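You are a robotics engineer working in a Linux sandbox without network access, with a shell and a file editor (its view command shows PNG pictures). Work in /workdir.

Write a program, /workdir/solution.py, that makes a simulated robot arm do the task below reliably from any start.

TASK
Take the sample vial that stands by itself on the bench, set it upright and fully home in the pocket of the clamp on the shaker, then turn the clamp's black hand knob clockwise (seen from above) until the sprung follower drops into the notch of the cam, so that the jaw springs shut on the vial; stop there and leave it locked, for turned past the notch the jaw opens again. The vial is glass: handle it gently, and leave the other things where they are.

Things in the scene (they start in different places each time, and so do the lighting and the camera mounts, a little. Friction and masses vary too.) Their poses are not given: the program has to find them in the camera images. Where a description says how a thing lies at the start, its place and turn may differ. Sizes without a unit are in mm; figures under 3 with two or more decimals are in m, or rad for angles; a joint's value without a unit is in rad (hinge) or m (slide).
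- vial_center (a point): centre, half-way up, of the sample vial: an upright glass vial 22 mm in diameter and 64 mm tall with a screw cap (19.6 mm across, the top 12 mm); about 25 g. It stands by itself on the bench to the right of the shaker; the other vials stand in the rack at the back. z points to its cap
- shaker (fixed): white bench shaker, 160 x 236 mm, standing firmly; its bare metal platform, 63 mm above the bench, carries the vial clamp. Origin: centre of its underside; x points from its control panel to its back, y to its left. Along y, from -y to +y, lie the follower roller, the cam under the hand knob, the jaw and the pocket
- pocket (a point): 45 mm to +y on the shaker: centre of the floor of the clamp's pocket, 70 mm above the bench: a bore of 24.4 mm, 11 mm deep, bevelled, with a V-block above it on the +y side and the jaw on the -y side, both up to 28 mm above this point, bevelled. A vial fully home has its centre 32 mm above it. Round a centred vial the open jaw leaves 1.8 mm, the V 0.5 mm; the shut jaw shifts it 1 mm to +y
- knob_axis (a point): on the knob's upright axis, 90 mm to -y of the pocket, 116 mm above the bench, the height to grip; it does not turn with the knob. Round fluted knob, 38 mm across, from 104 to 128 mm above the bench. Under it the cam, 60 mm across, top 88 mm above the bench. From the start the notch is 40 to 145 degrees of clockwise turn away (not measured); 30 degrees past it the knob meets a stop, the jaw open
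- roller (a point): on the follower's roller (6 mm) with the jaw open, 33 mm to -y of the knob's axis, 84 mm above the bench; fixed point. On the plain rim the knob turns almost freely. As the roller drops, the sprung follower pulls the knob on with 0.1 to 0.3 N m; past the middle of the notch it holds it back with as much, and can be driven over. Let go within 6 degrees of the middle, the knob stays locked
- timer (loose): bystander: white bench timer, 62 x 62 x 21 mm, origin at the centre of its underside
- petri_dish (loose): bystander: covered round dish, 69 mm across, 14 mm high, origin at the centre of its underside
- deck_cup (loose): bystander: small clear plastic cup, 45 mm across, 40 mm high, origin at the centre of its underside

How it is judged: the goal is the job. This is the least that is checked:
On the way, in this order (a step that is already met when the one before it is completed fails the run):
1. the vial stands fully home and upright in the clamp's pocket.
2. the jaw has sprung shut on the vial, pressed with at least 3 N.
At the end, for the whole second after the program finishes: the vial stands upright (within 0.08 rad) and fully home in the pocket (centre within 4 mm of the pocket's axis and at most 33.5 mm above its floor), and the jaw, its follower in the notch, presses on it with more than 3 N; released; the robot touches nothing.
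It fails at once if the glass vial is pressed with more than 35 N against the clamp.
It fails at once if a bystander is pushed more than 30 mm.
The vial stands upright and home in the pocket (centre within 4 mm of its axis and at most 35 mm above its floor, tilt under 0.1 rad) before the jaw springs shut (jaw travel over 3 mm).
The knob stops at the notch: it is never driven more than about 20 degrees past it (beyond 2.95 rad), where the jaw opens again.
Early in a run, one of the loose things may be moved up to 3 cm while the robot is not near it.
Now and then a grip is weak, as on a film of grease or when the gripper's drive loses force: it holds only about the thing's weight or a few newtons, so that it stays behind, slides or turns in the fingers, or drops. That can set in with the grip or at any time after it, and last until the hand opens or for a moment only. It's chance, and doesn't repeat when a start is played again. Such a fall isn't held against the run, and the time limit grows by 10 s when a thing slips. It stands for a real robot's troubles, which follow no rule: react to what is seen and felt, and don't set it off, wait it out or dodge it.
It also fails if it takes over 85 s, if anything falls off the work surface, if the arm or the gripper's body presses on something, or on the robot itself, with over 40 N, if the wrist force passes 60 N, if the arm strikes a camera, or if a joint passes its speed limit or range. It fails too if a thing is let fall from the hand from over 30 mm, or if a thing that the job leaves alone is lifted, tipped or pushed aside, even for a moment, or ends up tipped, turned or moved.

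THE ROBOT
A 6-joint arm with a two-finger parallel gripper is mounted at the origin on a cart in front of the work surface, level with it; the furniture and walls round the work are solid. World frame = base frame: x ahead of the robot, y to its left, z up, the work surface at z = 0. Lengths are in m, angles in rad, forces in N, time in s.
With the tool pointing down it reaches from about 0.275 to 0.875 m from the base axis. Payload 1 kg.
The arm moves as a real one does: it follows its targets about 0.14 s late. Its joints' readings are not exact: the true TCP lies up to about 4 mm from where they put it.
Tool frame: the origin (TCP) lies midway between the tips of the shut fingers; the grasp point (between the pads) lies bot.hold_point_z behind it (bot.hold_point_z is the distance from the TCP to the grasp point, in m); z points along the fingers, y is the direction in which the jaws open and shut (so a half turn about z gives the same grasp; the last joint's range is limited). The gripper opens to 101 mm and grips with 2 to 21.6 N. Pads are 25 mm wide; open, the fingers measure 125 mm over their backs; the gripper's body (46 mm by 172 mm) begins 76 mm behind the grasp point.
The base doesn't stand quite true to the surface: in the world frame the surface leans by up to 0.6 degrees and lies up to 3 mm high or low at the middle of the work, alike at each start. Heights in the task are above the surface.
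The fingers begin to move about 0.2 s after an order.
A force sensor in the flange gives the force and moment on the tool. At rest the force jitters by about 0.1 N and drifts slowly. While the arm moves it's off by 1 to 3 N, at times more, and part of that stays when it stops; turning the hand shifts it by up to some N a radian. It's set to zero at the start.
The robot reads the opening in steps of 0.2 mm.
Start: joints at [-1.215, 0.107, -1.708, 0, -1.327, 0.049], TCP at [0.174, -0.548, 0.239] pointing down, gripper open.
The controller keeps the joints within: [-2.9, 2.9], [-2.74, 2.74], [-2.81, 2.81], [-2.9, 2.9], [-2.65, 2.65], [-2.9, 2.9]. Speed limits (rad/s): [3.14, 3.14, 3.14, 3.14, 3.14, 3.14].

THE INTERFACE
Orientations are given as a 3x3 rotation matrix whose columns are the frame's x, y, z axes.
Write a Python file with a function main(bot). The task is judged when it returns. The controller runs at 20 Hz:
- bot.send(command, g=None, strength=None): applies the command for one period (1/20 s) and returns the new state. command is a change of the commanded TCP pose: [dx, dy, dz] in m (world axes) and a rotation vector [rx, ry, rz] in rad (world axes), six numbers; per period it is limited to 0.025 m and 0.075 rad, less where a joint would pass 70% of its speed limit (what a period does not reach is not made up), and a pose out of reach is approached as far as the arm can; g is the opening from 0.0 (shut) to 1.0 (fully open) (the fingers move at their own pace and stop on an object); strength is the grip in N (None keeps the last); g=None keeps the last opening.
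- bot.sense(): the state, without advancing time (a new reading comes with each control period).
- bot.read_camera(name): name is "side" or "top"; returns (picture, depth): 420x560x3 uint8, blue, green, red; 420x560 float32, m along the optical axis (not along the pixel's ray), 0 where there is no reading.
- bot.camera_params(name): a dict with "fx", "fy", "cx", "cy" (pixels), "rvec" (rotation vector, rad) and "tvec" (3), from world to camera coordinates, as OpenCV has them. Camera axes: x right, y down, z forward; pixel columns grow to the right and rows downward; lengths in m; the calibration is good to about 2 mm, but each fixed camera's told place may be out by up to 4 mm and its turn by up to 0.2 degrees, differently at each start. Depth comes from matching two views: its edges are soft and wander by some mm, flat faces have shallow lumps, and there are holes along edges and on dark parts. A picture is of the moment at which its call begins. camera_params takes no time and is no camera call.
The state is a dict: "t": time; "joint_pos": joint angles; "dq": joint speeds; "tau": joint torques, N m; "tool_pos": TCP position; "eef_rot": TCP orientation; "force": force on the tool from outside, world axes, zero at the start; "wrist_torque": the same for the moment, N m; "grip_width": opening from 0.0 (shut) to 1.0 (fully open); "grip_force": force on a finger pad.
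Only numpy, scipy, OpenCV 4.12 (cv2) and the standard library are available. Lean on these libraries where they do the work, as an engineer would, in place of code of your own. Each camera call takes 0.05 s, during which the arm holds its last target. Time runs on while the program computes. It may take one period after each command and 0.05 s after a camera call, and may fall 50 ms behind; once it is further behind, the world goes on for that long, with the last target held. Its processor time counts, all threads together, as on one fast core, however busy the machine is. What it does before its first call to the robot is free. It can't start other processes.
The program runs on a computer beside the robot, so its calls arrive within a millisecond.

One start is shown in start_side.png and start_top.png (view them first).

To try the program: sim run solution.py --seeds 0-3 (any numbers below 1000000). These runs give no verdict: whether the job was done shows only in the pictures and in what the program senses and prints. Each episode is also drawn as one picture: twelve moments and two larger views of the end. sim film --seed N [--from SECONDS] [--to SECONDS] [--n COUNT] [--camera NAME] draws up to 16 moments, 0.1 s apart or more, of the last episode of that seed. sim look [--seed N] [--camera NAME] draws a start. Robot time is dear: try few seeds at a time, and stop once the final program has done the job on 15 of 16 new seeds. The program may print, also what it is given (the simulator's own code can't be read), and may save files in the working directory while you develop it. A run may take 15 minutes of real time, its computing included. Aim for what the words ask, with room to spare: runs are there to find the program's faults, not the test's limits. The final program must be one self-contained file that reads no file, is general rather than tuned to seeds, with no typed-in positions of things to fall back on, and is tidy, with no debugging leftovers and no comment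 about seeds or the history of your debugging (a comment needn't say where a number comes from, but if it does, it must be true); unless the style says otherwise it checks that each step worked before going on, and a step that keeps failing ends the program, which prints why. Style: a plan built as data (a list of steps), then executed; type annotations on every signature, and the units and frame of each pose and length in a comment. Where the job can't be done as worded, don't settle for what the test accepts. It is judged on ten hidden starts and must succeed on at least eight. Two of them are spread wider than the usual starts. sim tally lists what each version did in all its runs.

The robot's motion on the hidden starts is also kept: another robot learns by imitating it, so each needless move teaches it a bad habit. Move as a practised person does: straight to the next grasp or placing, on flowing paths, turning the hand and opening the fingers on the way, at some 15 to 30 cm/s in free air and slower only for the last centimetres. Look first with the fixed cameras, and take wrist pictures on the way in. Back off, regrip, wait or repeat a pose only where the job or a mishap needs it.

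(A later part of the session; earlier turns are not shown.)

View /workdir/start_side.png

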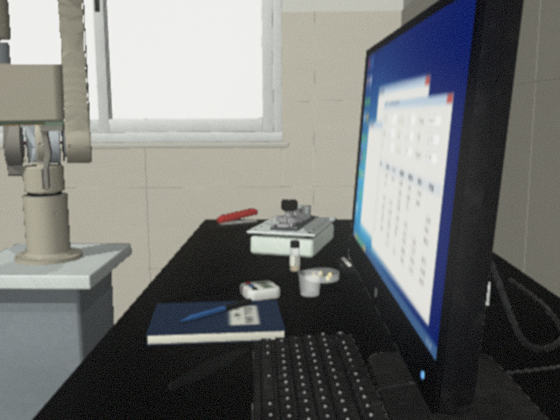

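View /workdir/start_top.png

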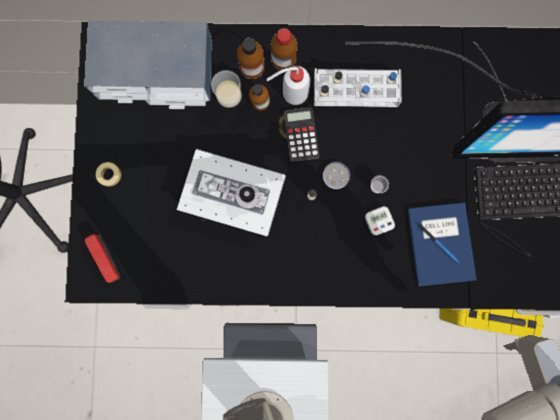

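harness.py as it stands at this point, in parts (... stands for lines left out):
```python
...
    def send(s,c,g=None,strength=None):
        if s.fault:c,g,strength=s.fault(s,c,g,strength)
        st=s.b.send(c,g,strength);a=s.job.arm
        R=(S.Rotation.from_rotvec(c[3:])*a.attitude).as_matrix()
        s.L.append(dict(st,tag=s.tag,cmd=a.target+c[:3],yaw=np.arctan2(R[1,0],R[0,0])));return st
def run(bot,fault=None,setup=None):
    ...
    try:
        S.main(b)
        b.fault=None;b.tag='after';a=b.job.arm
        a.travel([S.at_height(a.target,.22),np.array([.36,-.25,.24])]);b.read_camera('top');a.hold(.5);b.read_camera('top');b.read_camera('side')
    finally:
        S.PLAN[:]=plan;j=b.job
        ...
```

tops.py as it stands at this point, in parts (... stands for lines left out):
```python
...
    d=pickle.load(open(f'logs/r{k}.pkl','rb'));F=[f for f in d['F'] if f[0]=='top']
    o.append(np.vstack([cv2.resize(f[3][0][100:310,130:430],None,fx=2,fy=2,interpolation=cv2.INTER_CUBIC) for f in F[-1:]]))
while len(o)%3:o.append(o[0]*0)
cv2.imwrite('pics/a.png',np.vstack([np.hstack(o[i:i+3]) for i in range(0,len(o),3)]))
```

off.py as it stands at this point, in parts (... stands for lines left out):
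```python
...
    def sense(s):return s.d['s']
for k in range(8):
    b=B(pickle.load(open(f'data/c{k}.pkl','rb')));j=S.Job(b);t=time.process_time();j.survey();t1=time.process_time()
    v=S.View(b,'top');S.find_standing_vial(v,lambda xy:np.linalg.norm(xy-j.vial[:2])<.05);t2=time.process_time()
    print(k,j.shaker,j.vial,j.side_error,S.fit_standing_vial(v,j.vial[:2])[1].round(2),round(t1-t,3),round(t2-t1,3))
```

```bash
cd /workdir; for i in 0 1 2 3 4 5; do mv logs/r$i.pkl keep/d$((i+6)).pkl; done
cat > solution.py <<'E'
"""Seat the lone sample vial in the shaker's clamp and lock it with the hand knob.

Units are m, rad, N, N m and s. Frames: "world" is the robot's base frame (z up); "shaker" has
its origin under the shaker's centre and y from the knob to the pocket; "tool" is the TCP's.
The hand's attitude is a pair (yaw, lean) in rad, world: see tool_rotation.

The top camera locates the shaker and the vial. The side camera compares the vial's black cap
with the black knob, which shows the hand's error and whether the vial is home. The last
millimetres of the insertion, and the notch, are found by feel. The plan is PLAN, at the end.
"""
from __future__ import annotations

import itertools
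from dataclasses import dataclass
from enum import Enum, auto
from typing import Any, Callable

import cv2
import numpy as np
from scipy import ndimage, optimize, special
from scipy.spatial.transform import Rotation

Array = np.ndarray
UP = np.array([0.0, 0.0, 1.0])                  # world

# The things.
BENCH_Z = -0.004                                # m, world: the cameras see the bench a little low
VIAL_RADIUS, VIAL_HEIGHT = 0.011, 0.064         # m
CAP_RADIUS, CAP_HEIGHT = 0.0098, 0.012          # m
GLASS_HEIGHT = VIAL_HEIGHT - CAP_HEIGHT         # m
CAP_CENTRE = VIAL_HEIGHT - CAP_HEIGHT / 2       # m above the vial's base
PLATFORM_HALF = np.array([0.080, 0.118])        # m, shaker x and y
PLATFORM_Z = BENCH_Z + 0.063                    # m, world
POCKET = np.array([0.0, 0.045, 0.070])          # m, shaker: centre of the pocket's floor
POCKET_AIM = POCKET - [0.0, 0.0006, 0.0]        # m, shaker: midway between the jaw and the V
BLOCK_HEIGHT = 0.028                            # m, jaw and V-block above the pocket's floor
KNOB = np.array([0.0, -0.045, 0.116])           # m, shaker: where to grip
KNOB_RADIUS, KNOB_HEIGHT = 0.019, 0.024         # m

# The robot.
PERIOD = 0.05                                   # s
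START_TCP = np.array([0.174, -0.548, 0.239])    # m, world: the commanded TCP at the start
START_ATTITUDE = np.array([-1.264, 0.0])        # rad, world
REACH = (0.275, 0.875)                          # m from the base axis
FULL_OPENING, PAD_HALF = 0.101, 0.0125          # m
FLANGE_TO_VIAL_BASE = 0.25                      # m, lever of a sideways push on the held vial
WRIST_HEIGHT, WRIST_RADIUS = 0.33, 0.085        # m behind the TCP, and m

# The motion.
SPEED, ACCELERATION = 0.28, 0.7                 # m/s, m/s^2 in free air
TURN_RATE, LEAN_RATE = 1.4, 0.7                 # rad/s in free air
WORK = np.array([np.pi / 2, 0.0])               # rad, world: the side camera sees between the
#                                                 jaws, and the knob's whole turn lies ahead
GRASP_HEIGHT = 0.035                            # m, TCP above the vial's base: clears the jaw
SKIM_Z = 0.084                                  # m, world: the TCP clears a vial on the bench
HOP_Z = 0.148                                   # m, world: the TCP clears the seated vial
CARRY_Z = 0.180                                 # m, world: the held vial clears the knob
PARK = np.array([0.22, -0.25, 0.24])            # m, world: TCP where the arm hides no bench
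VIAL_OPENING, KNOB_OPENING = 0.052, 0.064       # m
NARROW_OPENING = 0.044                          # m, round a lying vial
VIAL_GRIP, KNOB_GRIP = 15.0, 21.0               # N
BUMP_FORCE = 10.0                               # N upward: the hand has met something
REST_FORCE = 3.0                                # N upward: the hand or the vial rests on something
HOME_TOLERANCE = 0.004                          # m; the bore's rim is 11 mm above its floor
SEARCH = [(0, 0), (0, -0.003), (0, 0.003), (0.003, 0), (-0.003, 0),
          (0, -0.006), (0, 0.006)]              # m, world x and y: aims tried round the pocket
KNOB_RATE, CREEP_RATE = 0.65, 0.20              # rad/s on the plain rim, and in the notch
KNOB_SWEEP = np.radians(170)                    # rad, more than the notch can be away
PULL_TORQUE, HOLD_TORQUE = 0.08, 0.11           # N m below, and above, the rim's drag
FLANK_TORQUE = 0.26                             # N m, the least that counts as a flank of the notch
SLIP_TORQUE = 0.05                              # N m, too little to be turning the knob
NOTCH_WIDTH = np.radians(16)                    # rad, more than from flank to flank
FLANK_TO_MIDDLE = np.radians(3.5)               # rad, from where the hold-back is felt
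MAX_TRIES = 4


class StepFailed(Exception):
    """A step's check was not met; the message says why."""


class VialLost(StepFailed):
    """The vial is not where the plan has it, and must be looked for."""


# ---------------------------------------------------------------- geometry

def heading(angle: float) -> Array:
    """The level unit vector (world) at an angle (rad) from the x axis."""
    return np.array([np.cos(angle), np.sin(angle), 0.0])


def azimuth(point: Array) -> float:
    """The angle (rad, world) of a point or direction about the base axis."""
    return float(np.arctan2(point[1], point[0]))


def at_height(point: Array, z: float) -> Array:
    """The point (m, world) with another's x and y, at height z (m)."""
    return np.array([point[0], point[1], z])


def apart(first: Array, second: Array) -> float:
    """The level distance (m) between two points (m, world)."""
    return float(np.linalg.norm(first[:2] - second[:2]))


def in_reach(point: Array) -> bool:
    """Whether a point (m, world) lies ahead of the robot's cart and within reach."""
    return point[0] > REACH[0] and np.hypot(point[0], point[1]) < REACH[1]


def dead_band(vector: Array, width: float) -> Array:
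    """The vector shortened by width (in its own unit), down to nothing."""
    return vector * max(0.0, 1 - width / (np.linalg.norm(vector) + 1e-12))


def tool_rotation(attitude: Array) -> Rotation:
    """Tool to world for (yaw, lean) in rad: fingers down, the tool's x axis heading yaw,
    and the wrist leaning that way by lean."""
    return Rotation.from_euler("xyz", [np.pi, attitude[1], attitude[0]])


@dataclass(frozen=True)
class Shaker:
    """The shaker's pose."""
    centre: Array   # m, world x and y
    yaw: float      # rad, world: heading of its x axis

    def to_world(self, points: Array) -> Array:
        """Points (m, shaker) in the world frame (m)."""
        return Rotation.from_euler("z", self.yaw).apply(points) + at_height(self.centre, BENCH_Z)

    def to_local(self, xy: Array) -> Array:
        """Points (m, world x and y) in the shaker frame (m, x and y)."""
        cos, sin = np.cos(self.yaw), np.sin(self.yaw)
        return (xy - self.centre) @ np.array([[cos, -sin], [sin, cos]])


@dataclass(frozen=True)
class LyingVial:
    """The pose of a vial on its side."""
    base: Array     # m, world: centre of its base
    yaw: float      # rad, world: heading from its base to its cap


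# ---------------------------------------------------------------- seeing

class View:
    """One picture of a fixed camera, with its geometry."""

    def __init__(self, bot: Any, name: str) -> None:
        self.picture, self.depth = bot.read_camera(name)
        self.grey = cv2.cvtColor(self.picture, cv2.COLOR_BGR2GRAY)
        params = bot.camera_params(name)
        self.focal = np.array([params["fx"], params["fy"]])         # pixels
        self.centre = np.array([params["cx"], params["cy"]])        # pixels
        self.rotation = cv2.Rodrigues(np.asarray(params["rvec"], float))[0]  # world to camera
        self.origin = -self.rotation.T @ np.ravel(params["tvec"])   # m, world

    def project(self, points: Array) -> Array:
        """Pixels (column, row) of points (m, world)."""
        local = (points - self.origin) @ self.rotation.T
        return local[..., :2] / local[..., 2:] * self.focal + self.centre

    def rays(self, pixels: Array) -> Array:
        """Ray directions (world) through pixels, of unit length along the optical axis."""
        return (pixels - self.centre) / self.focal @ self.rotation[:2] + self.rotation[2]

    def on_plane(self, pixels: Array, z: float) -> Array:
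        """Where the pixels' rays cross height z (m, world): x and y (m, world)."""
        rays = self.rays(pixels)
        return self.origin[:2] + rays[..., :2] * (z - self.origin[2]) / rays[..., 2:]

    def sample(self, image: Array, points: Array) -> Array:
        """Values of a one-channel image of this view at points (m, world)."""
        columns, rows = np.moveaxis(self.project(points), -1, 0)
        return ndimage.map_coordinates(image, [rows, columns], np.float32, order=1)

    def window(self, point: Array, radius: int) -> tuple[Array, Array]:
        """Pixels, and their grey levels, in a square (pixels) round a point (m, world)."""
        steps = np.arange(-radius, radius + 1)
        pixels = np.stack(np.meshgrid(steps, steps), -1).reshape(-1, 2)
        pixels = np.clip(pixels + self.project(point).round().astype(int),
                         0, np.array(self.grey.shape[::-1]) - 1)
        return pixels, self.grey[pixels[:, 1], pixels[:, 0]].astype(float)

    def cloud(self, pixels: Array) -> Array:
        """The points (m, world) seen at whole pixels, from depth; holes are left out."""
        depth = self.depth[pixels[:, 1], pixels[:, 0]]
        return (self.origin + depth[:, None] * self.rays(pixels))[depth > 0]

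    def heights_round(self, point: Array, radius: int) -> Array:
        """Heights (m above the bench) in a square (pixels) round a point (m, world)."""
        return self.cloud(self.window(point, radius)[0])[:, 2] - BENCH_Z

    def light_things(self) -> Array:
        """Mask (0 or 1) of what is much lighter, in any colour, than the black bench."""
        value = self.picture.max(axis=2)
        bench = np.median(value[value < cv2.threshold(value, 0, 1, cv2.THRESH_OTSU)[0]])
        return (value > 2 * bench + 20).astype(np.float32)


def inside(margin: Array) -> Array:
    """Share of a blurred pixel that a shape covers, by its distance (m) inside the edge."""
    return special.ndtr(margin / 0.0016)


def misshading(layers: list[Array], grey: Array) -> Array:
    """Residuals when grey levels are fitted as evenly shaded layers on an even background."""
    design = np.column_stack([*layers, np.ones(len(grey))])
    return design @ np.linalg.lstsq(design, grey, rcond=None)[0] - grey


def fit_platform(view: View, guess: Shaker) -> Shaker:
    """Refine the shaker's pose on the edges of its bright platform."""
    def margin(box: Array, xy: Array) -> Array:
        """Distance (m) of xy inside a box: centre (m, world), yaw (rad), half sizes (m)."""
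        return (box[3:] - abs(Shaker(box[:2], box[2]).to_local(xy))).min(axis=1)

    pixels, grey = view.window(at_height(guess.centre, PLATFORM_Z), 66)
    xy = view.on_plane(pixels, PLATFORM_Z)
    box = np.r_[guess.centre, guess.yaw, PLATFORM_HALF]
    band = abs(margin(box, xy)) < 0.007
    xy, grey = xy[band], grey[band]
    box = optimize.least_squares(lambda trial: misshading([inside(margin(trial, xy))], grey), box,
                                 x_scale=0.001, loss="soft_l1", f_scale=10, max_nfev=8).x
    # The housing can show past the edges that face the camera, never past the far ones.
    shaker = Shaker(box[:2], box[2])
    excess = np.maximum(box[3:] - PLATFORM_HALF - 0.0007, 0)
    shift = -np.sign(shaker.to_local(view.origin[:2])) * excess
    return Shaker(shaker.to_world(at_height(shift, 0.0))[:2], shaker.yaw)


def find_shaker(view: View) -> Shaker | None:
    """The bright raised rectangle of the platform's size; its black knob marks -y."""
    bright = cv2.threshold(view.grey, 0, 1, cv2.THRESH_OTSU)[1]
    bright = cv2.morphologyEx(bright, cv2.MORPH_OPEN, np.ones((5, 5), np.uint8))
    found = []
    for contour in cv2.findContours(bright, cv2.RETR_LIST, cv2.CHAIN_APPROX_NONE)[0]:
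        outline = view.on_plane(contour[:, 0], PLATFORM_Z).astype(np.float32)
        centre, size, degrees = cv2.minAreaRect(outline)
        centre = at_height(centre, PLATFORM_Z)
        misfit = abs(np.sort(size) - 2 * PLATFORM_HALF).max()
        if misfit < 0.04 and in_reach(centre) and 0.04 < np.median(view.heights_round(centre, 25)) < 0.1:
            yaw = np.radians(degrees - (90 if size[0] > size[1] else 0))
            found.append((misfit, Shaker(centre[:2], yaw)))
    if not found:
        return None
    misfit, shaker = min(found, key=lambda item: item[0])
    for _ in range(1 if misfit < 0.008 else 3):
        shaker = fit_platform(view, shaker)
    return min((shaker, Shaker(shaker.centre, shaker.yaw + np.pi)),
               key=lambda turned: np.median(view.window(turned.to_world(KNOB), 5)[1]))


def fit_standing_vial(view: View, guess: Array) -> tuple[Array, float]:
    """The base (m, world) of a vial that stands near a guess (m, world x and y), and the
    misfit of its outline (0 to 1)."""
    def gap(xy: Array, pixels: Array, low: float, high: float) -> Array:
        """Level distance (m) of rays from the axis xy, between two heights (m above the bench)."""
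        start = view.on_plane(pixels, BENCH_Z + low) - xy
        run = view.on_plane(pixels, BENCH_Z + high) - xy - start
        along = np.clip(-(start * run).sum(1) / ((run * run).sum(1) + 1e-12), 0, 1)
        return np.linalg.norm(start + along[:, None] * run, axis=1)

    def layers(xy: Array, pixels: Array) -> list[Array]:
        """Cap, glass and contents of a vial at xy (m, world)."""
        cap = inside(CAP_RADIUS - gap(xy, pixels, GLASS_HEIGHT, VIAL_HEIGHT))
        return [cap, *(inside(VIAL_RADIUS - gap(xy, pixels, 0.0, top)) * (1 - cap)
                       for top in (GLASS_HEIGHT, VIAL_HEIGHT / 2))]

    pixels, grey = view.window(at_height(guess, VIAL_HEIGHT / 2), 12)
    close = gap(guess, pixels, 0.0, VIAL_HEIGHT) < VIAL_RADIUS + 0.006
    pixels, grey = pixels[close], grey[close]
    fit = optimize.least_squares(lambda xy: misshading(layers(xy, pixels), grey), guess,
                                 x_scale=0.001, max_nfev=8)
    return at_height(fit.x, BENCH_Z), fit.fun.std() / (grey.std() + 1e-6)


def find_standing_vial(view: View, allowed: Callable[[Array], bool]) -> Array | None:
    """The base (m, world) of a small, tall, lone thing that looks like the vial, at a place
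    (m, world x and y) that is allowed."""
    bench = cv2.blur(cv2.erode(cv2.medianBlur(view.grey, 15), np.ones((9, 9), np.uint8)), (9, 9))
    lighter = (view.grey > cv2.convertScaleAbs(bench, alpha=1.35, beta=5)).astype(np.float32)
    radius = np.hypot(*np.mgrid[-10:11, -10:11])    # pixels, of about 2.5 mm
    disc, ring = radius < 3.6, (radius > 7.5) & (radius < 10)
    lone = cv2.filter2D(lighter, -1, disc / disc.sum() - ring / ring.sum())
    centres = cv2.connectedComponentsWithStats((lone > 0.5).astype(np.uint8))[3][1:]
    found = []
    for guess in view.on_plane(centres, VIAL_HEIGHT / 2):
        if not (in_reach(guess) and allowed(guess)):
            continue
        heights = view.heights_round(at_height(guess, VIAL_HEIGHT / 2), 3)
        if len(heights) > 25 and not 0.022 < np.percentile(heights, 90) < 0.09:
            continue
        base, misfit = fit_standing_vial(view, guess)
        if misfit < 0.45:
            found.append((misfit, base))
    return min(found, key=lambda item: item[0])[1] if found else None


def find_lying_vial(view: View, shaker: Shaker) -> LyingVial | None:
    """A low, light bar of the glass's size on the bench; its amber end is the base."""
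    cell, z = 0.002, BENCH_Z + VIAL_RADIUS      # m
    x, y = np.mgrid[REACH[0]:REACH[1]:cell, -0.6:0.6:cell]
    points = np.stack([x, y, np.full_like(x, z)], -1)
    light = view.sample(view.light_things(), points)
    on_platform = shaker.to_local(view.on_plane(view.project(points), PLATFORM_Z))
    light[(abs(on_platform) < PLATFORM_HALF + 0.003).all(axis=-1)] = 0
    offsets = np.moveaxis(np.mgrid[-18:19, -18:19], 0, -1) * cell
    yaws, scores = np.radians(np.arange(0, 180, 6)), []
    for yaw in yaws:
        margin = ([GLASS_HEIGHT / 2 - 0.001, VIAL_RADIUS]
                  - abs(Shaker(np.zeros(2), yaw).to_local(offsets))).min(axis=-1)
        bar = inside(margin)
        ring = inside(margin + 0.009) - inside(margin + 0.002)
        scores.append(cv2.filter2D(light, -1, bar / bar.sum() - ring / ring.sum()))
    scores = np.array(scores)
    turn, row, column = np.unravel_index(scores.argmax(), scores.shape)
    centre, yaw = points[row, column], yaws[turn]
    if scores.max() < 0.55 or not in_reach(centre):
        return None
    amber = view.picture[..., 2].astype(np.float32) - view.picture[..., 0]
    along = np.linspace(0.014, 0.023, 5)[:, None] * heading(yaw)
    if view.sample(amber, centre + along).mean() > view.sample(amber, centre - along).mean():
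        yaw += np.pi
    return LyingVial(centre - (GLASS_HEIGHT / 2 - 0.001) * heading(yaw), yaw)


def find_black_part(view: View, guess: Array, radius: float, height: float,
                    span: tuple[float, float]) -> Array | None:
    """Offset (m, world; y is 0) of a black upright cylinder (m) from a guess of its centre
    (m, world), searched in the side view within span (m, either way in x and z)."""
    step, border = 0.0005, 0.004    # m
    ray = guess - view.origin
    half = np.array([radius, height / 2 + radius * abs(ray[2] / ray[1]) * np.pi / 4])
    inner = np.round((half + border) / step).astype(int)
    slack = np.round(np.array(span) / step).astype(int)
    x, z = np.meshgrid(*(np.arange(-n, n + 1) * step for n in inner + slack))
    patch = view.sample(view.grey, guess + np.stack([x, 0 * x, z], -1))
    template = -(inside(half[0] - abs(x)) * inside(half[1] - abs(z))).astype(np.float32)
    scores = cv2.matchTemplate(patch, template[slack[1]:-slack[1], slack[0]:-slack[0]],
                               cv2.TM_CCOEFF_NORMED)
    _, best, _, place = cv2.minMaxLoc(scores)
    dx, dz = (np.array(place) - slack) * step
    return np.array([dx, 0.0, dz]) if best > 0.6 else None


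class Clutter:
    """A height map of all but a lying vial, to check hand poses against."""
    CELL = 0.003                        # m
    CORNER = np.array([0.0, -0.9])      # m, world x and y of the first cell

    def __init__(self, view: View, vial: LyingVial) -> None:
        pixels = np.argwhere(np.ones_like(view.grey))[:, ::-1]
        raised = view.cloud(pixels)
        # Depth misses the clear cup, so whatever is light counts as that tall.
        light = view.on_plane(pixels[view.light_things().ravel() > 0], BENCH_Z + 0.02)
        points = np.vstack([raised[raised[:, 2] > BENCH_Z + 0.025],
                            np.c_[light, np.full(len(light), BENCH_Z + 0.04)]])
        local = Shaker(vial.base[:2], vial.yaw).to_local(points[:, :2]) - [VIAL_HEIGHT / 2, 0]
        own = (abs(local) < [VIAL_HEIGHT / 2 + 0.005, VIAL_RADIUS + 0.007]).all(axis=1)
        points = points[(points[:, 0] > REACH[0]) & ~(own & (points[:, 2] < 0.04))]
        self.top = np.full((400, 600), -1.0)    # m, world
        np.maximum.at(self.top, self.cells(points), points[:, 2] + 0.006)
        self.top = ndimage.maximum_filter(self.top, 5)
        finger = NARROW_OPENING / 2 + 0.012
        boxes = [((PAD_HALF, finger), -0.088, 0.0), ((0.027, 0.086), -0.17, -0.088),
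                 ((0.045, 0.045), -0.25, -0.17), ((WRIST_RADIUS,) * 2, -0.38, -0.27)]  # m, tool
        self.hand = np.vstack([np.mgrid[-x:x:9j, -y:y:15j, back:front:12j].reshape(3, -1).T
                               for (x, y), back, front in boxes])

    def cells(self, points: Array) -> tuple[Array, ...]:
        """Map indices of points (m, world)."""
        index = ((points[:, :2] - self.CORNER) / self.CELL).astype(int)
        return tuple(np.clip(index, 0, np.array(self.top.shape) - 1).T)

    def admits(self, tcp: Array, attitude: Array) -> bool:
        """Whether the open hand can come straight down to a TCP (m, world) and attitude."""
        points = tcp + tool_rotation(attitude).apply(self.hand)
        return bool((points[:, 2] > self.top[self.cells(points)]).all())

    def free_spot(self, near: Array, shaker: Shaker) -> Array:
        """A place (m, world) on the bench, right of the shaker and close to near (m, world),
        with room to lay the vial down, stand it up and take it again."""
        room = ndimage.distance_transform_edt(self.top < 0) * self.CELL
        spots = np.mgrid[0.40:0.66:0.01, -0.35:shaker.centre[1]:0.01].reshape(2, -1).T
        spots = spots[room[self.cells(spots)] > 0.06]
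        for spot in sorted(spots, key=lambda xy: apart(xy, near)):
            spot = at_height(spot, BENCH_Z)
            poses = [(GRASP_HEIGHT, WORK[0], lean) for lean in np.radians([0, -45, -60])]
            poses.append((VIAL_RADIUS, azimuth(spot) + np.pi / 2, np.radians(30)))
            if all(self.admits(spot + z * UP, np.array([yaw, lean])) for z, yaw, lean in poses):
                return spot
        raise StepFailed("there is no room on the bench to stand the vial up")


@dataclass(frozen=True)
class LyingGrasp:
    """A way to take a lying vial."""
    tcp: Array      # m, world
    attitude: Array     # rad, world
    cap_ahead: bool     # the cap is on the tool's +x side

    @property
    def can_stand(self) -> bool:
        """Whether the hand leans far enough over the cap to set the vial on its base."""
        return self.cap_ahead and self.attitude[1] > 0


def plan_lying_grasp(vial: LyingVial, clutter: Clutter) -> LyingGrasp:
    """The best free grasp: leaning over the cap if possible, else any that can move the vial."""
    options = [(45, 0.036), (30, 0.036), *itertools.product((0, -30), (0.032, 0.018, 0.046, 0.008))]
    for degrees, along in options:      # lean towards the cap; m from the base
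        lean = np.radians(degrees)
        tcp = at_height(vial.base + along * heading(vial.yaw),
                        BENCH_Z + PAD_HALF * abs(np.sin(lean)) + 0.001)
        off_radial = (vial.yaw - azimuth(tcp) + np.pi) % (2 * np.pi) - np.pi
        # Leaning towards the base would straighten the wrist, where it is singular.
        if np.sign(lean) * np.cos(off_radial) < -0.4:
            continue
        cap_ahead = degrees > 0 or abs(off_radial) < np.radians(110)
        turn = off_radial if cap_ahead else off_radial - np.copysign(np.pi, off_radial)
        attitude = np.array([azimuth(tcp) + turn, lean if cap_ahead else -lean])
        wrist = tcp - WRIST_HEIGHT * tool_rotation(attitude).apply(UP)
        if np.hypot(wrist[0], wrist[1]) < REACH[1] - 0.02 and clutter.admits(tcp, attitude):
            return LyingGrasp(tcp, attitude, cap_ahead)
    raise StepFailed("the vial lies where the fingers cannot get round it")


# ---------------------------------------------------------------- moving

def rounded_path(corners: list[Array], rounding: float) -> Array:
    """Evenly set points (m, world) along a polyline, its corners cut by up to rounding (m)."""
    legs = np.diff(corners, axis=0)
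    share = np.full(len(legs), 0.5)     # an inner leg is shared by two corners
    share[[0, -1]] = 0.8
    cuts = legs * np.minimum(share, rounding / (np.linalg.norm(legs, axis=1) + 1e-9))[:, None]
    u = np.linspace(0, 1, 40)[:, None]
    bends = [corner - (1 - u) ** 2 * before + u ** 2 * after
             for corner, before, after in zip(corners[1:-1], cuts, cuts[1:])]
    points = np.vstack([corners[0], *bends, corners[-1]])
    run = np.r_[0, np.cumsum(np.linalg.norm(np.diff(points, axis=0), axis=1))]
    even = np.linspace(0, run[-1], int(run[-1] / 0.002) + 5)
    return np.column_stack([np.interp(even, run, axis) for axis in points.T])


def schedule(points: Array, start_speed: float, end_speed: float) -> Array:
    """Times (s) at evenly set points (m), slower in bends, between two speeds (m/s)."""
    step = np.linalg.norm(np.diff(points, axis=0), axis=1).max() + 1e-9
    bend = np.linalg.norm(np.diff(points, 2, axis=0), axis=1) / step ** 2
    squared = np.r_[start_speed ** 2, np.minimum(SPEED ** 2, 2 * ACCELERATION / (bend + 1e-6)),
                    end_speed ** 2]
    gain = 2 * ACCELERATION * step * np.arange(len(points))
    squared = np.minimum.accumulate(squared - gain) + gain
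    squared = np.minimum.accumulate((squared + gain)[::-1])[::-1] - gain
    speed = np.sqrt(np.maximum(squared, 1e-8))
    return np.r_[0, np.cumsum(2 * step / (speed[1:] + speed[:-1]))]


class Arm:
    """Keeps the commanded pose and moves it smoothly."""

    def __init__(self, bot: Any) -> None:
        self.bot = bot
        self.state = bot.sense()
        self.target = START_TCP     # m, world: commanded TCP
        self.attitude = START_ATTITUDE      # rad, world: commanded
        self.speed = 0.0            # m/s, of the commanded TCP
        self.opening, self.strength = FULL_OPENING, VIAL_GRIP   # m, N: commanded

    @property
    def position(self) -> Array:
        """Measured TCP (m, world)."""
        return np.array(self.state["tool_pos"])

    @property
    def width(self) -> float:
        """Measured opening (m)."""
        return self.state["grip_width"] * FULL_OPENING

    def send(self, target: Array, attitude: Array | None = None) -> None:
        """Command a TCP (m, world) and attitude (rad) for one period, within its limits."""
        move = target - self.target
        move = move - dead_band(move, 0.024)
        change = np.zeros(2) if attitude is None else attitude - self.attitude
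        attitude = self.attitude + change - dead_band(change, 0.074)
        turn = (tool_rotation(attitude) * tool_rotation(self.attitude).inv()).as_rotvec()
        self.state = self.bot.send(np.r_[move, turn], self.opening / FULL_OPENING, self.strength)
        self.target, self.attitude = self.target + move, attitude
        self.speed = np.linalg.norm(move) / PERIOD

    def hold(self, seconds: float) -> None:
        """Keep the pose for a time (s)."""
        for _ in range(round(seconds / PERIOD)):
            self.send(self.target)

    def travel(self, corners: list[Array], attitude: Array | None = None,
               check: Callable[[], None] | None = None, end_speed: float = 0.0,
               rounding: float = 0.08) -> None:
        """Flow past corners (m, world), cut by up to rounding (m), to the last one, arriving at
        end_speed (m/s) and turning to attitude (rad) on the way. check runs every period."""
        points = rounded_path([self.target, *corners], rounding)
        times = schedule(points, self.speed, end_speed)
        first = self.attitude
        change = np.zeros(2) if attitude is None else attitude - first
        duration = max(times[-1], 1.15 * np.linalg.norm(change / [TURN_RATE, LEAN_RATE]))
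        ramp = np.linspace(0, 1, 50)
        turned = np.cumsum(np.minimum(np.minimum(ramp, 1 - ramp), 0.12))
        for done in np.linspace(0, 1, int(duration / PERIOD) + 2)[1:]:
            point = np.array([np.interp(done * times[-1], times, axis) for axis in points.T])
            self.send(point, first + change * np.interp(done, ramp, turned / turned[-1]))
            if check:
                check()

    def touch_down(self, tcp: Array, check: Callable[[], None] | None = None) -> None:
        """Come straight down to about a TCP (m, world) until the hand or its load rests."""
        self.travel([tcp + 0.012 * UP], check=check or self.check_bump, end_speed=0.02)
        free = []
        while self.target[2] > tcp[2] - 0.014:
            self.send(self.target - 0.016 * PERIOD * UP)
            free.append(self.state["force"][2])
            if len(free) > 5 and free[-1] > np.median(free) + REST_FORCE:
                break
        self.send(at_height(self.target, self.position[2] + 0.001))

    def yield_sideways(self) -> Array:
        """The target (m, world), eased towards where a gripped fixture holds the hand."""
        return self.target + 0.3 * dead_band(at_height(self.position - self.target, 0.0), 0.0006)

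    def grip(self, strength: float, fixture: bool = False) -> None:
        """Shut the fingers (N) until they stop; the hand gives way to a fixture."""
        self.opening, self.strength = 0.0, strength
        first = self.width
        for _ in range(30):
            before = self.width
            touching = fixture and self.state["grip_force"] > 1
            self.send(self.yield_sideways() if touching else self.target)
            if first - self.width > 0.003 and abs(before - self.width) < 0.0007:
                return

    def release(self, opening: float) -> None:
        """Open the fingers to opening (m); returns once they are clear of what they held."""
        clear = min(self.width + 0.008, opening - 0.002)
        self.opening = opening
        for _ in range(30):
            if self.width > clear:
                return
            self.send(self.target)
        raise StepFailed("the fingers do not open")

    def check_bump(self) -> None:
        """Back off and fail if the hand has come down on something."""
        if self.state["force"][2] > BUMP_FORCE:
            self.send(at_height(self.target, self.position[2] + 0.005))
            self.hold(0.1)
            raise StepFailed("the hand came down on something")

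    def check_vial(self) -> None:
        """Stop and fail unless the fingers are a vial's width apart."""
        if not 0.015 < self.width < 0.027:
            self.hold(PERIOD)
            raise VialLost("the vial is not in the fingers")


# ---------------------------------------------------------------- the steps

class Stage(Enum):
    """Where the vial is known to be."""
    UNSEEN = auto()
    LOST = auto()
    CRAMPED = auto()    # lying where it cannot be stood up with one grasp
    LYING = auto()
    STANDING = auto()   # seen from afar, and may yet be moved
    READY = auto()      # upright and just seen, or in the hand
    HOME = auto()


class Job:
    """What is known about the scene, and the steps that act on it."""

    def __init__(self, bot: Any) -> None:
        self.bot, self.arm = bot, Arm(bot)
        self.stage = Stage.UNSEEN
        self.shaker: Shaker | None = None
        self.top_camera = np.zeros(3)       # m, world
        self.vial = np.zeros(3)             # m, world: the vial's base, where it last stood
        self.side_error = np.zeros(3)       # m, world: side camera's reading minus top camera's
        self.cap_in_hand = np.zeros(3)      # m, world: the held cap's centre minus the TCP
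        self.lying_grasp: LyingGrasp | None = None
        self.spot = np.zeros(3)             # m, world: free place on the bench for a fallen vial

    def see_cap(self, guess: Array, span: tuple[float, float]) -> Array | None:
        """The cap's centre (m, world; y as guessed) within span (m, x and z) of a guess."""
        offset = find_black_part(View(self.bot, "side"), guess + self.side_error,
                                 CAP_RADIUS, CAP_HEIGHT, span)
        return None if offset is None else guess + offset

    def see_vial_in_clamp(self) -> Array | None:
        """How far (m, world) a vial in the clamp is from home; None if there is none."""
        home = self.shaker.to_world(POCKET) + CAP_CENTRE * UP
        cap = self.see_cap(home + 0.013 * UP, (0.009, 0.019))
        return None if cap is None else cap - home

    def vial_is_home(self) -> bool:
        """Whether the side camera shows the cap where a seated vial has it."""
        offset = self.see_vial_in_clamp()
        return offset is not None and abs(offset).max() <= HOME_TOLERANCE

    def lookout(self, z: float, gap: float) -> Array:
        """The TCP (m, world) at height z (m), to the right of the vial, from which the wrist
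        leaves a gap (m) beside the vial in the top view."""
        scale = 1 - (z + WRIST_HEIGHT) / self.top_camera[2]
        y = self.top_camera[1] + scale * (self.vial[1] - gap - self.top_camera[1]) - WRIST_RADIUS
        return np.array([self.vial[0] - 0.03, min(y, self.vial[1] - 0.07), z])

    def sight_vial(self) -> bool:
        """Look from above for the vial near where it last stood; True if it stands there."""
        base = find_standing_vial(View(self.bot, "top"), lambda xy: apart(xy, self.vial) < 0.05)
        if base is not None:
            self.vial, self.stage = base, Stage.READY
        return base is not None

    def survey(self) -> None:
        """Find the shaker and the vial from above, and tie the side camera to the knob."""
        top = View(self.bot, "top")
        shaker = find_shaker(top)
        if shaker is None:
            raise StepFailed("the shaker is not to be seen")
        vial = find_standing_vial(top, lambda xy: xy[1] < shaker.centre[1])
        if vial is None:
            raise StepFailed("no vial stands by itself to the right of the shaker")
        side_error = find_black_part(View(self.bot, "side"), shaker.to_world(KNOB),
                                     KNOB_RADIUS, KNOB_HEIGHT, (0.02, 0.02))
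        if side_error is None:
            raise StepFailed("the side camera does not show the knob")
        self.shaker, self.vial, self.side_error = shaker, vial, side_error
        self.top_camera, self.stage = top.origin, Stage.STANDING

    def reach_for_vial(self) -> None:
        """Head for the vial, and look again just before the arm hides it: it may have moved."""
        arm, lookout = self.arm, self.lookout(SKIM_Z, 0.045)
        lead = 0.2 * (at_height(self.vial, SKIM_Z) - lookout)   # m, world: the arm lags its target
        arm.opening = VIAL_OPENING
        arm.travel([lookout - 2 * lead, lookout + lead], WORK, end_speed=0.2)
        if not self.sight_vial():
            raise VialLost("the vial is not to be seen where it stood")

    def grasp_vial(self) -> None:
        """Come down round the vial and grip its top."""
        arm = self.arm
        above = at_height(self.vial, np.clip(arm.target[2], SKIM_Z, CARRY_Z))
        arm.opening = VIAL_OPENING
        try:
            arm.travel([above, self.vial + GRASP_HEIGHT * UP], WORK, arm.check_bump, rounding=0.035)
        except StepFailed as failure:
            raise VialLost(failure) from None
        arm.grip(VIAL_GRIP)
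        arm.check_vial()

    def measure_hold(self) -> None:
        """See where the cap is in the hand; this takes in the arm's and the camera's errors."""
        tcp = self.arm.position
        cap = self.see_cap(tcp + (CAP_CENTRE - GRASP_HEIGHT - 0.004) * UP, (0.014, 0.02))
        if cap is None:
            raise StepFailed("the side camera does not show the cap in the fingers")
        self.cap_in_hand = cap - tcp

    def hand_at_home(self) -> Array:
        """The TCP (m, world) at which the held vial is home in the pocket."""
        return self.shaker.to_world(POCKET_AIM) + CAP_CENTRE * UP - self.cap_in_hand

    def carry_vial(self) -> None:
        """Lift the vial over the knob to just above the clamp, correcting the aim on the way."""
        arm = self.arm
        lifted = at_height(arm.target, CARRY_Z)
        run = dead_band(at_height(self.shaker.to_world(POCKET), CARRY_Z) - lifted, 0.035)
        arm.travel([lifted, lifted + run], check=arm.check_vial,
                   end_speed=min(0.17, 2 * np.linalg.norm(run)))
        self.measure_hold()
        home = self.hand_at_home()
        arm.travel([at_height(home, CARRY_Z), home + (BLOCK_HEIGHT + 0.006) * UP],
                   check=arm.check_vial, end_speed=0.03)

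    def lower_vial(self, home_z: float) -> bool:
        """Lower the TCP to home_z (m, world), letting the bevels steer it; False if it sticks."""
        arm, stalled, lowest = self.arm, 0, np.inf
        free_torque = np.array(arm.state["wrist_torque"])   # N m, world
        forces = [0.0]                                      # N upward, read in free air
        while stalled < 12:
            arm.check_vial()
            left = arm.position[2] - home_z
            if left > BLOCK_HEIGHT + 0.002:
                forces.append(arm.state["force"][2])
            support = arm.state["force"][2] - np.median(forces)
            torque = arm.state["wrist_torque"] - free_torque
            push = np.array([-torque[1], torque[0], 0.0]) / FLANGE_TO_VIAL_BASE     # N, world
            if left < -HOME_TOLERANCE or (left < HOME_TOLERANCE and support > REST_FORCE):
                arm.send(at_height(arm.target, arm.position[2]))
                return True
            stalled += 1
            if left < lowest - 0.0005:
                stalled, lowest = 0, left
            sink = np.clip(3.5 * left, 0.01, 0.03) * np.clip(1.2 - support / 5, -1, 1)  # m/s
            slide = 0.003 * dead_band(push, 0.25 + 0.05 * max(support, 0))              # m/s
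            arm.send(arm.target + PERIOD * (slide - sink * UP))
        return False

    def seat_vial(self) -> None:
        """Put the vial home in the pocket; if it sticks, lift it and aim a little aside."""
        arm = self.arm
        for tried, aim in enumerate(SEARCH):
            if tried:
                clear = self.hand_at_home() + at_height(aim, BLOCK_HEIGHT + 0.006)
                arm.travel([at_height(arm.target, clear[2]), clear], check=arm.check_vial,
                           rounding=0.002)
                arm.hold(0.15)
            went_down = self.lower_vial(self.hand_at_home()[2])
            if self.vial_is_home():
                return
            if went_down:
                raise VialLost("the vial slid in the fingers and is not home")
        raise StepFailed("the vial does not go into the pocket")

    def release_vial(self) -> None:
        """Let go of the vial and see that it stays home."""
        self.arm.release(KNOB_OPENING)
        if not self.vial_is_home():
            raise VialLost("the vial is not home after letting go")
        self.stage = Stage.HOME

    def grasp_knob(self) -> None:
        """Hop over to the knob, or wind the open hand back round it, and grip it."""
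        arm = self.arm
        grasp = self.shaker.to_world(KNOB) - [self.cap_in_hand[0], 0.0, self.bot.hold_point_z]
        arm.release(KNOB_OPENING)
        if np.linalg.norm(grasp - arm.target) < 0.015:
            arm.travel([at_height(arm.target, grasp[2])], WORK)
        else:
            z = max(HOP_Z, arm.target[2])
            arm.travel([at_height(arm.target, z), at_height(grasp, z), grasp], WORK,
                       arm.check_bump, rounding=0.025)
        arm.grip(KNOB_GRIP, fixture=True)
        if abs(arm.width - 2 * KNOB_RADIUS) > 0.005:
            raise StepFailed("the knob is not in the fingers")

    def twist(self, angle: float) -> float:
        """Command the hand to angle (rad, clockwise from WORK) for one period. Returns the
        last joint's torque (N m), positive when the knob resists a clockwise turn."""
        self.arm.send(self.arm.yield_sideways(), WORK - [angle, 0.0])
        return self.arm.state["tau"][5]

    def twisted(self) -> float:
        """The hand's measured angle (rad, clockwise from WORK)."""
        return (WORK[0] - azimuth(self.arm.state["eef_rot"][:, 0]) + 1) % (2 * np.pi) - 1

    def feel_other_flank(self, flank: float) -> float:
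        """Turn back from a flank (rad) to the notch's other one; returns the middle (rad)."""
        for angle in np.arange(flank, flank - NOTCH_WIDTH, -CREEP_RATE * PERIOD):
            if self.twist(angle) < -FLANK_TORQUE and angle < flank - FLANK_TO_MIDDLE:
                return (flank + self.twisted()) / 2
        raise StepFailed("what held the knob back was not the notch")

    def turn_knob(self) -> None:
        """Turn clockwise, creep once the follower pulls, and stop when it holds back. If only
        the hold-back was felt, make sure of the notch by its other flank. The mean over two
        periods smooths the ripple of the cam's rim."""
        torques, angle, drag, pulled, limit = [], 0.0, 0.0, False, KNOB_SWEEP
        while len(torques) < 2 or np.mean(torques[-2:]) < max(drag + HOLD_TORQUE, FLANK_TORQUE):
            limp = not pulled and len(torques) > 16 and np.mean(torques[-12:]) < SLIP_TORQUE
            if angle > limit or limp:
                self.twist(self.twisted())
                raise StepFailed("the knob slips in the fingers")
            angle += PERIOD * (CREEP_RATE if pulled else KNOB_RATE * min(1, (len(torques) + 1) / 4))
            torques.append(self.twist(angle))
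            if len(torques) >= 12 and not pulled:
                drag = np.mean(torques[4:-4][-24:])
                if np.mean(torques[-2:]) < drag - PULL_TORQUE:
                    pulled, limit = True, angle + NOTCH_WIDTH
        flank = self.twisted()
        sure = pulled and min(torques[-25:]) < 0 and torques[-3] > SLIP_TORQUE
        middle = flank - FLANK_TO_MIDDLE if sure else self.feel_other_flank(flank)
        torques = [self.twist(middle) for _ in range(5)]
        if abs(torques[-1]) > FLANK_TORQUE:
            raise StepFailed("the knob does not rest in the notch")

    def withdraw(self) -> None:
        """Let go of the knob and rise clear."""
        self.arm.release(KNOB_OPENING)
        self.arm.travel([at_height(self.arm.target, CARRY_Z)])

    def find_vial(self) -> None:
        """After a mishap, look in the clamp, where the vial last stood, then all over the bench."""
        arm = self.arm
        self.stage = Stage.LOST
        pocket = self.shaker.to_world(POCKET)
        if arm.width > 0.015:
            arm.release(VIAL_OPENING)
        arm.opening = VIAL_OPENING
        if apart(arm.target, pocket) < 0.06:
            arm.travel([at_height(arm.target, CARRY_Z)])
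            arm.hold(0.3)
        elif apart(arm.target, self.vial) < 0.15 and arm.target[2] < HOP_Z:
            z = max(arm.target[2], SKIM_Z + 0.025)
            arm.travel([at_height(arm.target, z), self.lookout(z, 0.08)], WORK, rounding=0.025)
            arm.hold(0.15)
            if self.sight_vial():
                return
        offset = self.see_vial_in_clamp()
        if offset is None:
            arm.travel([at_height(arm.target, max(arm.target[2], CARRY_Z)), PARK], WORK)
            self.search_bench()
        elif abs(offset).max() <= HOME_TOLERANCE:
            self.stage = Stage.HOME
        else:
            self.vial, self.stage = pocket + offset, Stage.READY

    def search_bench(self) -> None:
        """Watch from above until the vial is seen at rest, and plan how to take it."""
        last = None     # m, world: where the last picture had its base
        for _ in range(12):
            self.arm.hold(0.2)
            top = View(self.bot, "top")
            lying = find_lying_vial(top, self.shaker)
            base = lying.base if lying else find_standing_vial(top, lambda xy: True)
            if base is not None and last is not None and apart(base, last) < 0.003:
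                break
            last = base
        else:
            raise StepFailed("the vial is not to be seen at rest on the bench")
        if lying is None:
            self.vial, self.stage = base, Stage.READY
            return
        clutter = Clutter(top, lying)
        self.lying_grasp = plan_lying_grasp(lying, clutter)
        self.spot = clutter.free_spot(base, self.shaker)
        self.stage = Stage.LYING if self.lying_grasp.can_stand else Stage.CRAMPED

    def replace_lying_vial(self, z: float, attitude: Array) -> None:
        """Take the lying vial and set it on the free spot, the TCP about z (m) above the bench
        and the hand at attitude (rad, world)."""
        arm, grasp = self.arm, self.lying_grasp
        self.stage, arm.opening = Stage.LOST, NARROW_OPENING
        arm.travel([at_height(grasp.tcp, CARRY_Z)], grasp.attitude)
        arm.touch_down(grasp.tcp)
        arm.grip(VIAL_GRIP)
        arm.check_vial()
        over = SKIM_Z + 0.02 if apart(grasp.tcp, self.spot) < 0.03 else CARRY_Z
        arm.travel([at_height(arm.target, over)], check=arm.check_vial)
        arm.travel([at_height(self.spot, over)], attitude, arm.check_vial)
        arm.touch_down(self.spot + z * UP, arm.check_vial)
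        arm.release(VIAL_OPENING)
        arm.travel([at_height(arm.target, SKIM_Z + 0.025)])

    def move_vial_clear(self) -> None:
        """Lay the vial in the open, its cap to the left, so that the hand can lean over it."""
        grasp = self.lying_grasp
        yaw = azimuth(self.spot) + (np.pi / 2 if grasp.cap_ahead else -np.pi / 2)
        self.replace_lying_vial(grasp.tcp[2] - BENCH_Z, np.array([yaw, grasp.attitude[1]]))
        self.arm.travel([PARK], WORK)
        self.search_bench()
        if self.stage is Stage.CRAMPED:
            raise StepFailed("the vial still lies where it cannot be stood up")

    def stand_vial_up(self) -> None:
        """Take the vial leaning over its cap, and tip the hand a quarter turn the other way."""
        self.replace_lying_vial(GRASP_HEIGHT, WORK + [0.0, self.lying_grasp.attitude[1] - np.pi / 2])
        self.vial = self.spot
        self.find_vial()
        if self.stage is not Stage.READY:
            raise StepFailed("the vial did not stay upright")


# ---------------------------------------------------------------- the plan

@dataclass(frozen=True)
class Step:
    """One step of the plan."""
    name: str
    action: Callable[[Job], None]
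    stage: Stage        # the step is passed over at any other stage
    retry_from: str     # where to take up the plan again if the step fails


PLAN = [
    Step("survey", Job.survey, Stage.UNSEEN, "survey"),
    Step("find vial", Job.find_vial, Stage.LOST, "find vial"),
    Step("move vial clear", Job.move_vial_clear, Stage.CRAMPED, "find vial"),
    Step("stand vial up", Job.stand_vial_up, Stage.LYING, "find vial"),
    Step("reach for vial", Job.reach_for_vial, Stage.STANDING, "reach for vial"),
    Step("grasp vial", Job.grasp_vial, Stage.READY, "grasp vial"),
    Step("carry vial", Job.carry_vial, Stage.READY, "carry vial"),
    Step("seat vial", Job.seat_vial, Stage.READY, "carry vial"),
    Step("release vial", Job.release_vial, Stage.READY, "release vial"),
    Step("grasp knob", Job.grasp_knob, Stage.HOME, "grasp knob"),
    Step("turn knob", Job.turn_knob, Stage.HOME, "grasp knob"),
    Step("withdraw", Job.withdraw, Stage.HOME, "withdraw"),
]


def main(bot: Any) -> None:
    """Execute the plan. A lost vial is looked for; a step that keeps failing ends the run."""
    job, names = Job(bot), [step.name for step in PLAN]
    failures, index = dict.fromkeys(names, 0), 0
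    while index < len(PLAN):
        step = PLAN[index]
        try:
            if job.stage is step.stage:
                step.action(job)
            index += 1
        except StepFailed as failure:
            failures[step.name] += 1
            print(f"{job.arm.state['t']:.1f} s, {step.name}: {failure}")
            if failures[step.name] == MAX_TRIES:
                print(f"Giving up: '{step.name}' failed {MAX_TRIES} times.")
                return
            if isinstance(failure, VialLost):
                job.stage, index = Stage.LOST, names.index("find vial")
            else:
                index = names.index(step.retry_from)
    print(f"Done at {job.arm.state['t']:.1f} s: the vial is home and the clamp is locked.")
E
python3 - <<'E'
s=open('harness.py').read()
s=s.replace("R=(S.Rotation.from_rotvec(c[3:])*a.attitude).as_matrix()","R=(S.Rotation.from_rotvec(c[3:])*S.tool_rotation(a.attitude)).as_matrix()")
s=s.replace("np.array([.36,-.25,.24])]);b.read_camera('top');a.hold(.5);b.read_camera('top');b.read_camera('side')","np.array([.42,-.15,.24])]);b.read_camera('top')")
open('harness.py','w').write(s)
E
sed -i 's/np.linalg.norm(xy-j.vial\[:2\])<.05/S.apart(xy,j.vial)<.05/' off.py; OMP_NUM_THREADS=1 OPENBLAS_NUM_THREADS=1 python3 off.py
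cat > off2.py <<'E'
import time,pickle,numpy as np,cv2
import solution as S
np.set_printoptions(suppress=True,precision=3,linewidth=160)
class B:
    def __init__(s,f,p):s.f=f;s.p=p
    def read_camera(s,n):return s.f
    def camera_params(s,n):return s.p
o=[]
for k in range(12):
    d=pickle.load(open(f'keep/d{k}.pkl','rb'));f=[f for f in d['F'] if f[0]=='top'][-1];v=S.View(B(f[3],d['p']),'top');sh=S.Shaker(*d['sh'])
    t=time.process_time();l=S.find_lying_vial(v,sh);t=time.process_time()-t;im=v.picture.copy()
    print(k,l,round(t,2),'standing',S.find_standing_vial(v,lambda x:True),'start lying',S.find_lying_vial(S.View(B(d['F'][0][3],d['p']),'top'),sh))
    if l:
        P=lambda p:tuple(v.project(p).round().astype(int).tolist())
        c=S.Clutter(v,l);idx=np.argwhere(c.top>0);uv=v.project(np.c_[idx*c.CELL+c.CORNER,np.zeros(len(idx))]).astype(int)
        m=(uv>=0).all(1)&(uv<[560,420]).all(1);im[uv[m,1],uv[m,0],2]=200
        cv2.arrowedLine(im,P(l.base),P(l.base+.064*S.heading(l.yaw)),(0,255,0),1)
        try:
            g=S.plan_lying_grasp(l,c);print('   ',g.tcp,np.degrees(g.attitude),g.can_stand);sp=c.free_spot(l.base,sh);print('   ',sp);cv2.circle(im,P(sp),4,(255,255,0))
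        except S.StepFailed as e:print('   ',e)
    o.append(im[20:330,60:500])
cv2.imwrite('pics/a.png',np.vstack([np.hstack(o[i:i+4]) for i in(0,4,8)]))
E
OMP_NUM_THREADS=1 OPENBLAS_NUM_THREADS=1 python3 off2.py
```

View /workdir/pics/a.png

```text
0 Shaker(centre=array([0.5783, 0.1229]), yaw=np.float64(-0.34111858118465266)) [ 0.5279 -0.2315 -0.004 ] [-0.0035  0.      0.    ] 0.17 0.18 0.04
1 Shaker(centre=array([0.5916, 0.099 ]), yaw=np.float64(-0.07329798005366865)) [ 0.5889 -0.068  -0.004 ] [ 0.002  0.    -0.004] 0.19 0.171 0.042
2 Shaker(centre=array([0.5636, 0.2085]), yaw=np.float64(0.31286033821153647)) [ 0.5547 -0.1047 -0.004 ] [ 0.006  0.    -0.002] 0.19 0.351 0.04
3 Shaker(centre=array([0.5524, 0.1275]), yaw=np.float64(-0.2864818724267856)) [ 0.4933 -0.0861 -0.004 ] [-0.006  0.     0.002] 0.28 0.159 0.042
4 Shaker(centre=array([0.5419, 0.2057]), yaw=np.float64(-0.08621238057247475)) [ 0.5082 -0.1021 -0.004 ] [0.001  0.     0.0005] 0.25 0.235 0.039
5 Shaker(centre=array([0.534 , 0.1709]), yaw=np.float64(-0.1929365459161577)) [ 0.4297 -0.1038 -0.004 ] [-0.004  0.     0.003] 0.3 0.197 0.041
6 Shaker(centre=array([0.5657, 0.1799]), yaw=np.float64(-0.2731201027746052)) [ 0.5427 -0.1791 -0.004 ] [0.002 0.    0.001] 0.27 0.206 0.038
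7 Shaker(centre=array([0.5755, 0.1986]), yaw=np.float64(-0.19062667870295633)) [ 0.5422 -0.1093 -0.004 ] [-0.006   0.     -0.0005] 0.25 0.291 0.04
0 LyingVial(base=array([0.598, 0.035, 0.007]), yaw=np.float64(0.7330382858376184)) 0.36 standing None start lying LyingVial(base=array([ 0.778, -0.043,  0.007]), yaw=np.float64(4.81710873550435))
    [ 0.604  0.041 -0.003] [42.  0.] False
    [ 0.6    0.    -0.004]
1 LyingVial(base=array([ 0.533, -0.124,  0.007]), yaw=np.float64(2.6179938779914944)) 0.25 standing None start lying LyingVial(base=array([ 0.784, -0.059,  0.007]), yaw=np.float64(4.81710873550435))
    [ 0.505 -0.108 -0.003] [-30.  -0.] False
    [ 0.56  -0.09  -0.004]
2 LyingVial(base=array([ 0.562, -0.067,  0.007]), yaw=np.float64(0.7330382858376184)) 0.25 standing None start lying None
    [ 0.568 -0.061 -0.003] [42.  0.] False
    [ 0.56  -0.09  -0.004]
3 LyingVial(base=array([ 0.487, -0.054,  0.007]), yaw=np.float64(2.6179938779914944)) 0.23 standing None start lying LyingVial(base=array([ 0.786, -0.059,  0.007]), yaw=np.float64(4.81710873550435))
    [ 0.459 -0.038 -0.003] [-30.  -0.] False
    [ 0.55  -0.07  -0.004]
4 LyingVial(base=array([ 0.449, -0.036,  0.007]), yaw=np.float64(2.6179938779914944)) 0.26 standing None start lying LyingVial(base=array([ 0.78 , -0.059,  0.007]), yaw=np.float64(4.81710873550435))
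    [ 0.421 -0.02  -0.003] [-30.  -0.] False
    [ 0.55  -0.05  -0.004]
5 LyingVial(base=array([0.517, 0.029, 0.007]), yaw=np.float64(1.5707963267948966)) 0.26 standing None start lying LyingVial(base=array([ 0.78 , -0.097,  0.007]), yaw=np.float64(1.6755160819145565))
    [ 0.517  0.061 -0.003] [90.  0.] False
    [ 0.53   0.01  -0.004]
6 None 0.25 standing None start lying None
7 LyingVial(base=array([0.355, 0.089, 0.007]), yaw=np.float64(2.9321531433504737)) 0.26 standing [ 0.535  0.679 -0.004] start lying LyingVial(base=array([ 0.78 , -0.059,  0.007]), yaw=np.float64(4.81710873550435))
    [ 0.324  0.095 -0.003] [-12.  -0.] False
    [ 0.54  -0.03  -0.004]
8 LyingVial(base=array([ 0.78 , -0.097,  0.007]), yaw=np.float64(1.6755160819145565)) 0.27 standing None start lying LyingVial(base=array([ 0.78 , -0.097,  0.007]), yaw=np.float64(1.6755160819145565))
    the vial lies where the fingers cannot get round it
9 LyingVial(base=array([ 0.786, -0.059,  0.007]), yaw=np.float64(4.81710873550435)) 0.27 standing None start lying LyingVial(base=array([ 0.786, -0.059,  0.007]), yaw=np.float64(4.81710873550435))
    the vial lies where the fingers cannot get round it
10 LyingVial(base=array([0.737, 0.111, 0.007]), yaw=np.float64(5.131268000863329)) 0.27 standing None start lying LyingVial(base=array([ 0.782, -0.049,  0.007]), yaw=np.float64(4.81710873550435))
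    [ 0.75   0.082 -0.003] [-66.   0.] False
    [ 0.6   -0.02  -0.004]
11 LyingVial(base=array([0.437, 0.331, 0.007]), yaw=np.float64(5.131268000863329)) 0.27 standing None start lying LyingVial(base=array([ 0.782, -0.06 ,  0.007]), yaw=np.float64(4.9218284906240095))
    [ 0.45   0.302 -0.003] [-66.   0.] False
    [ 0.57  -0.01  -0.004]
```

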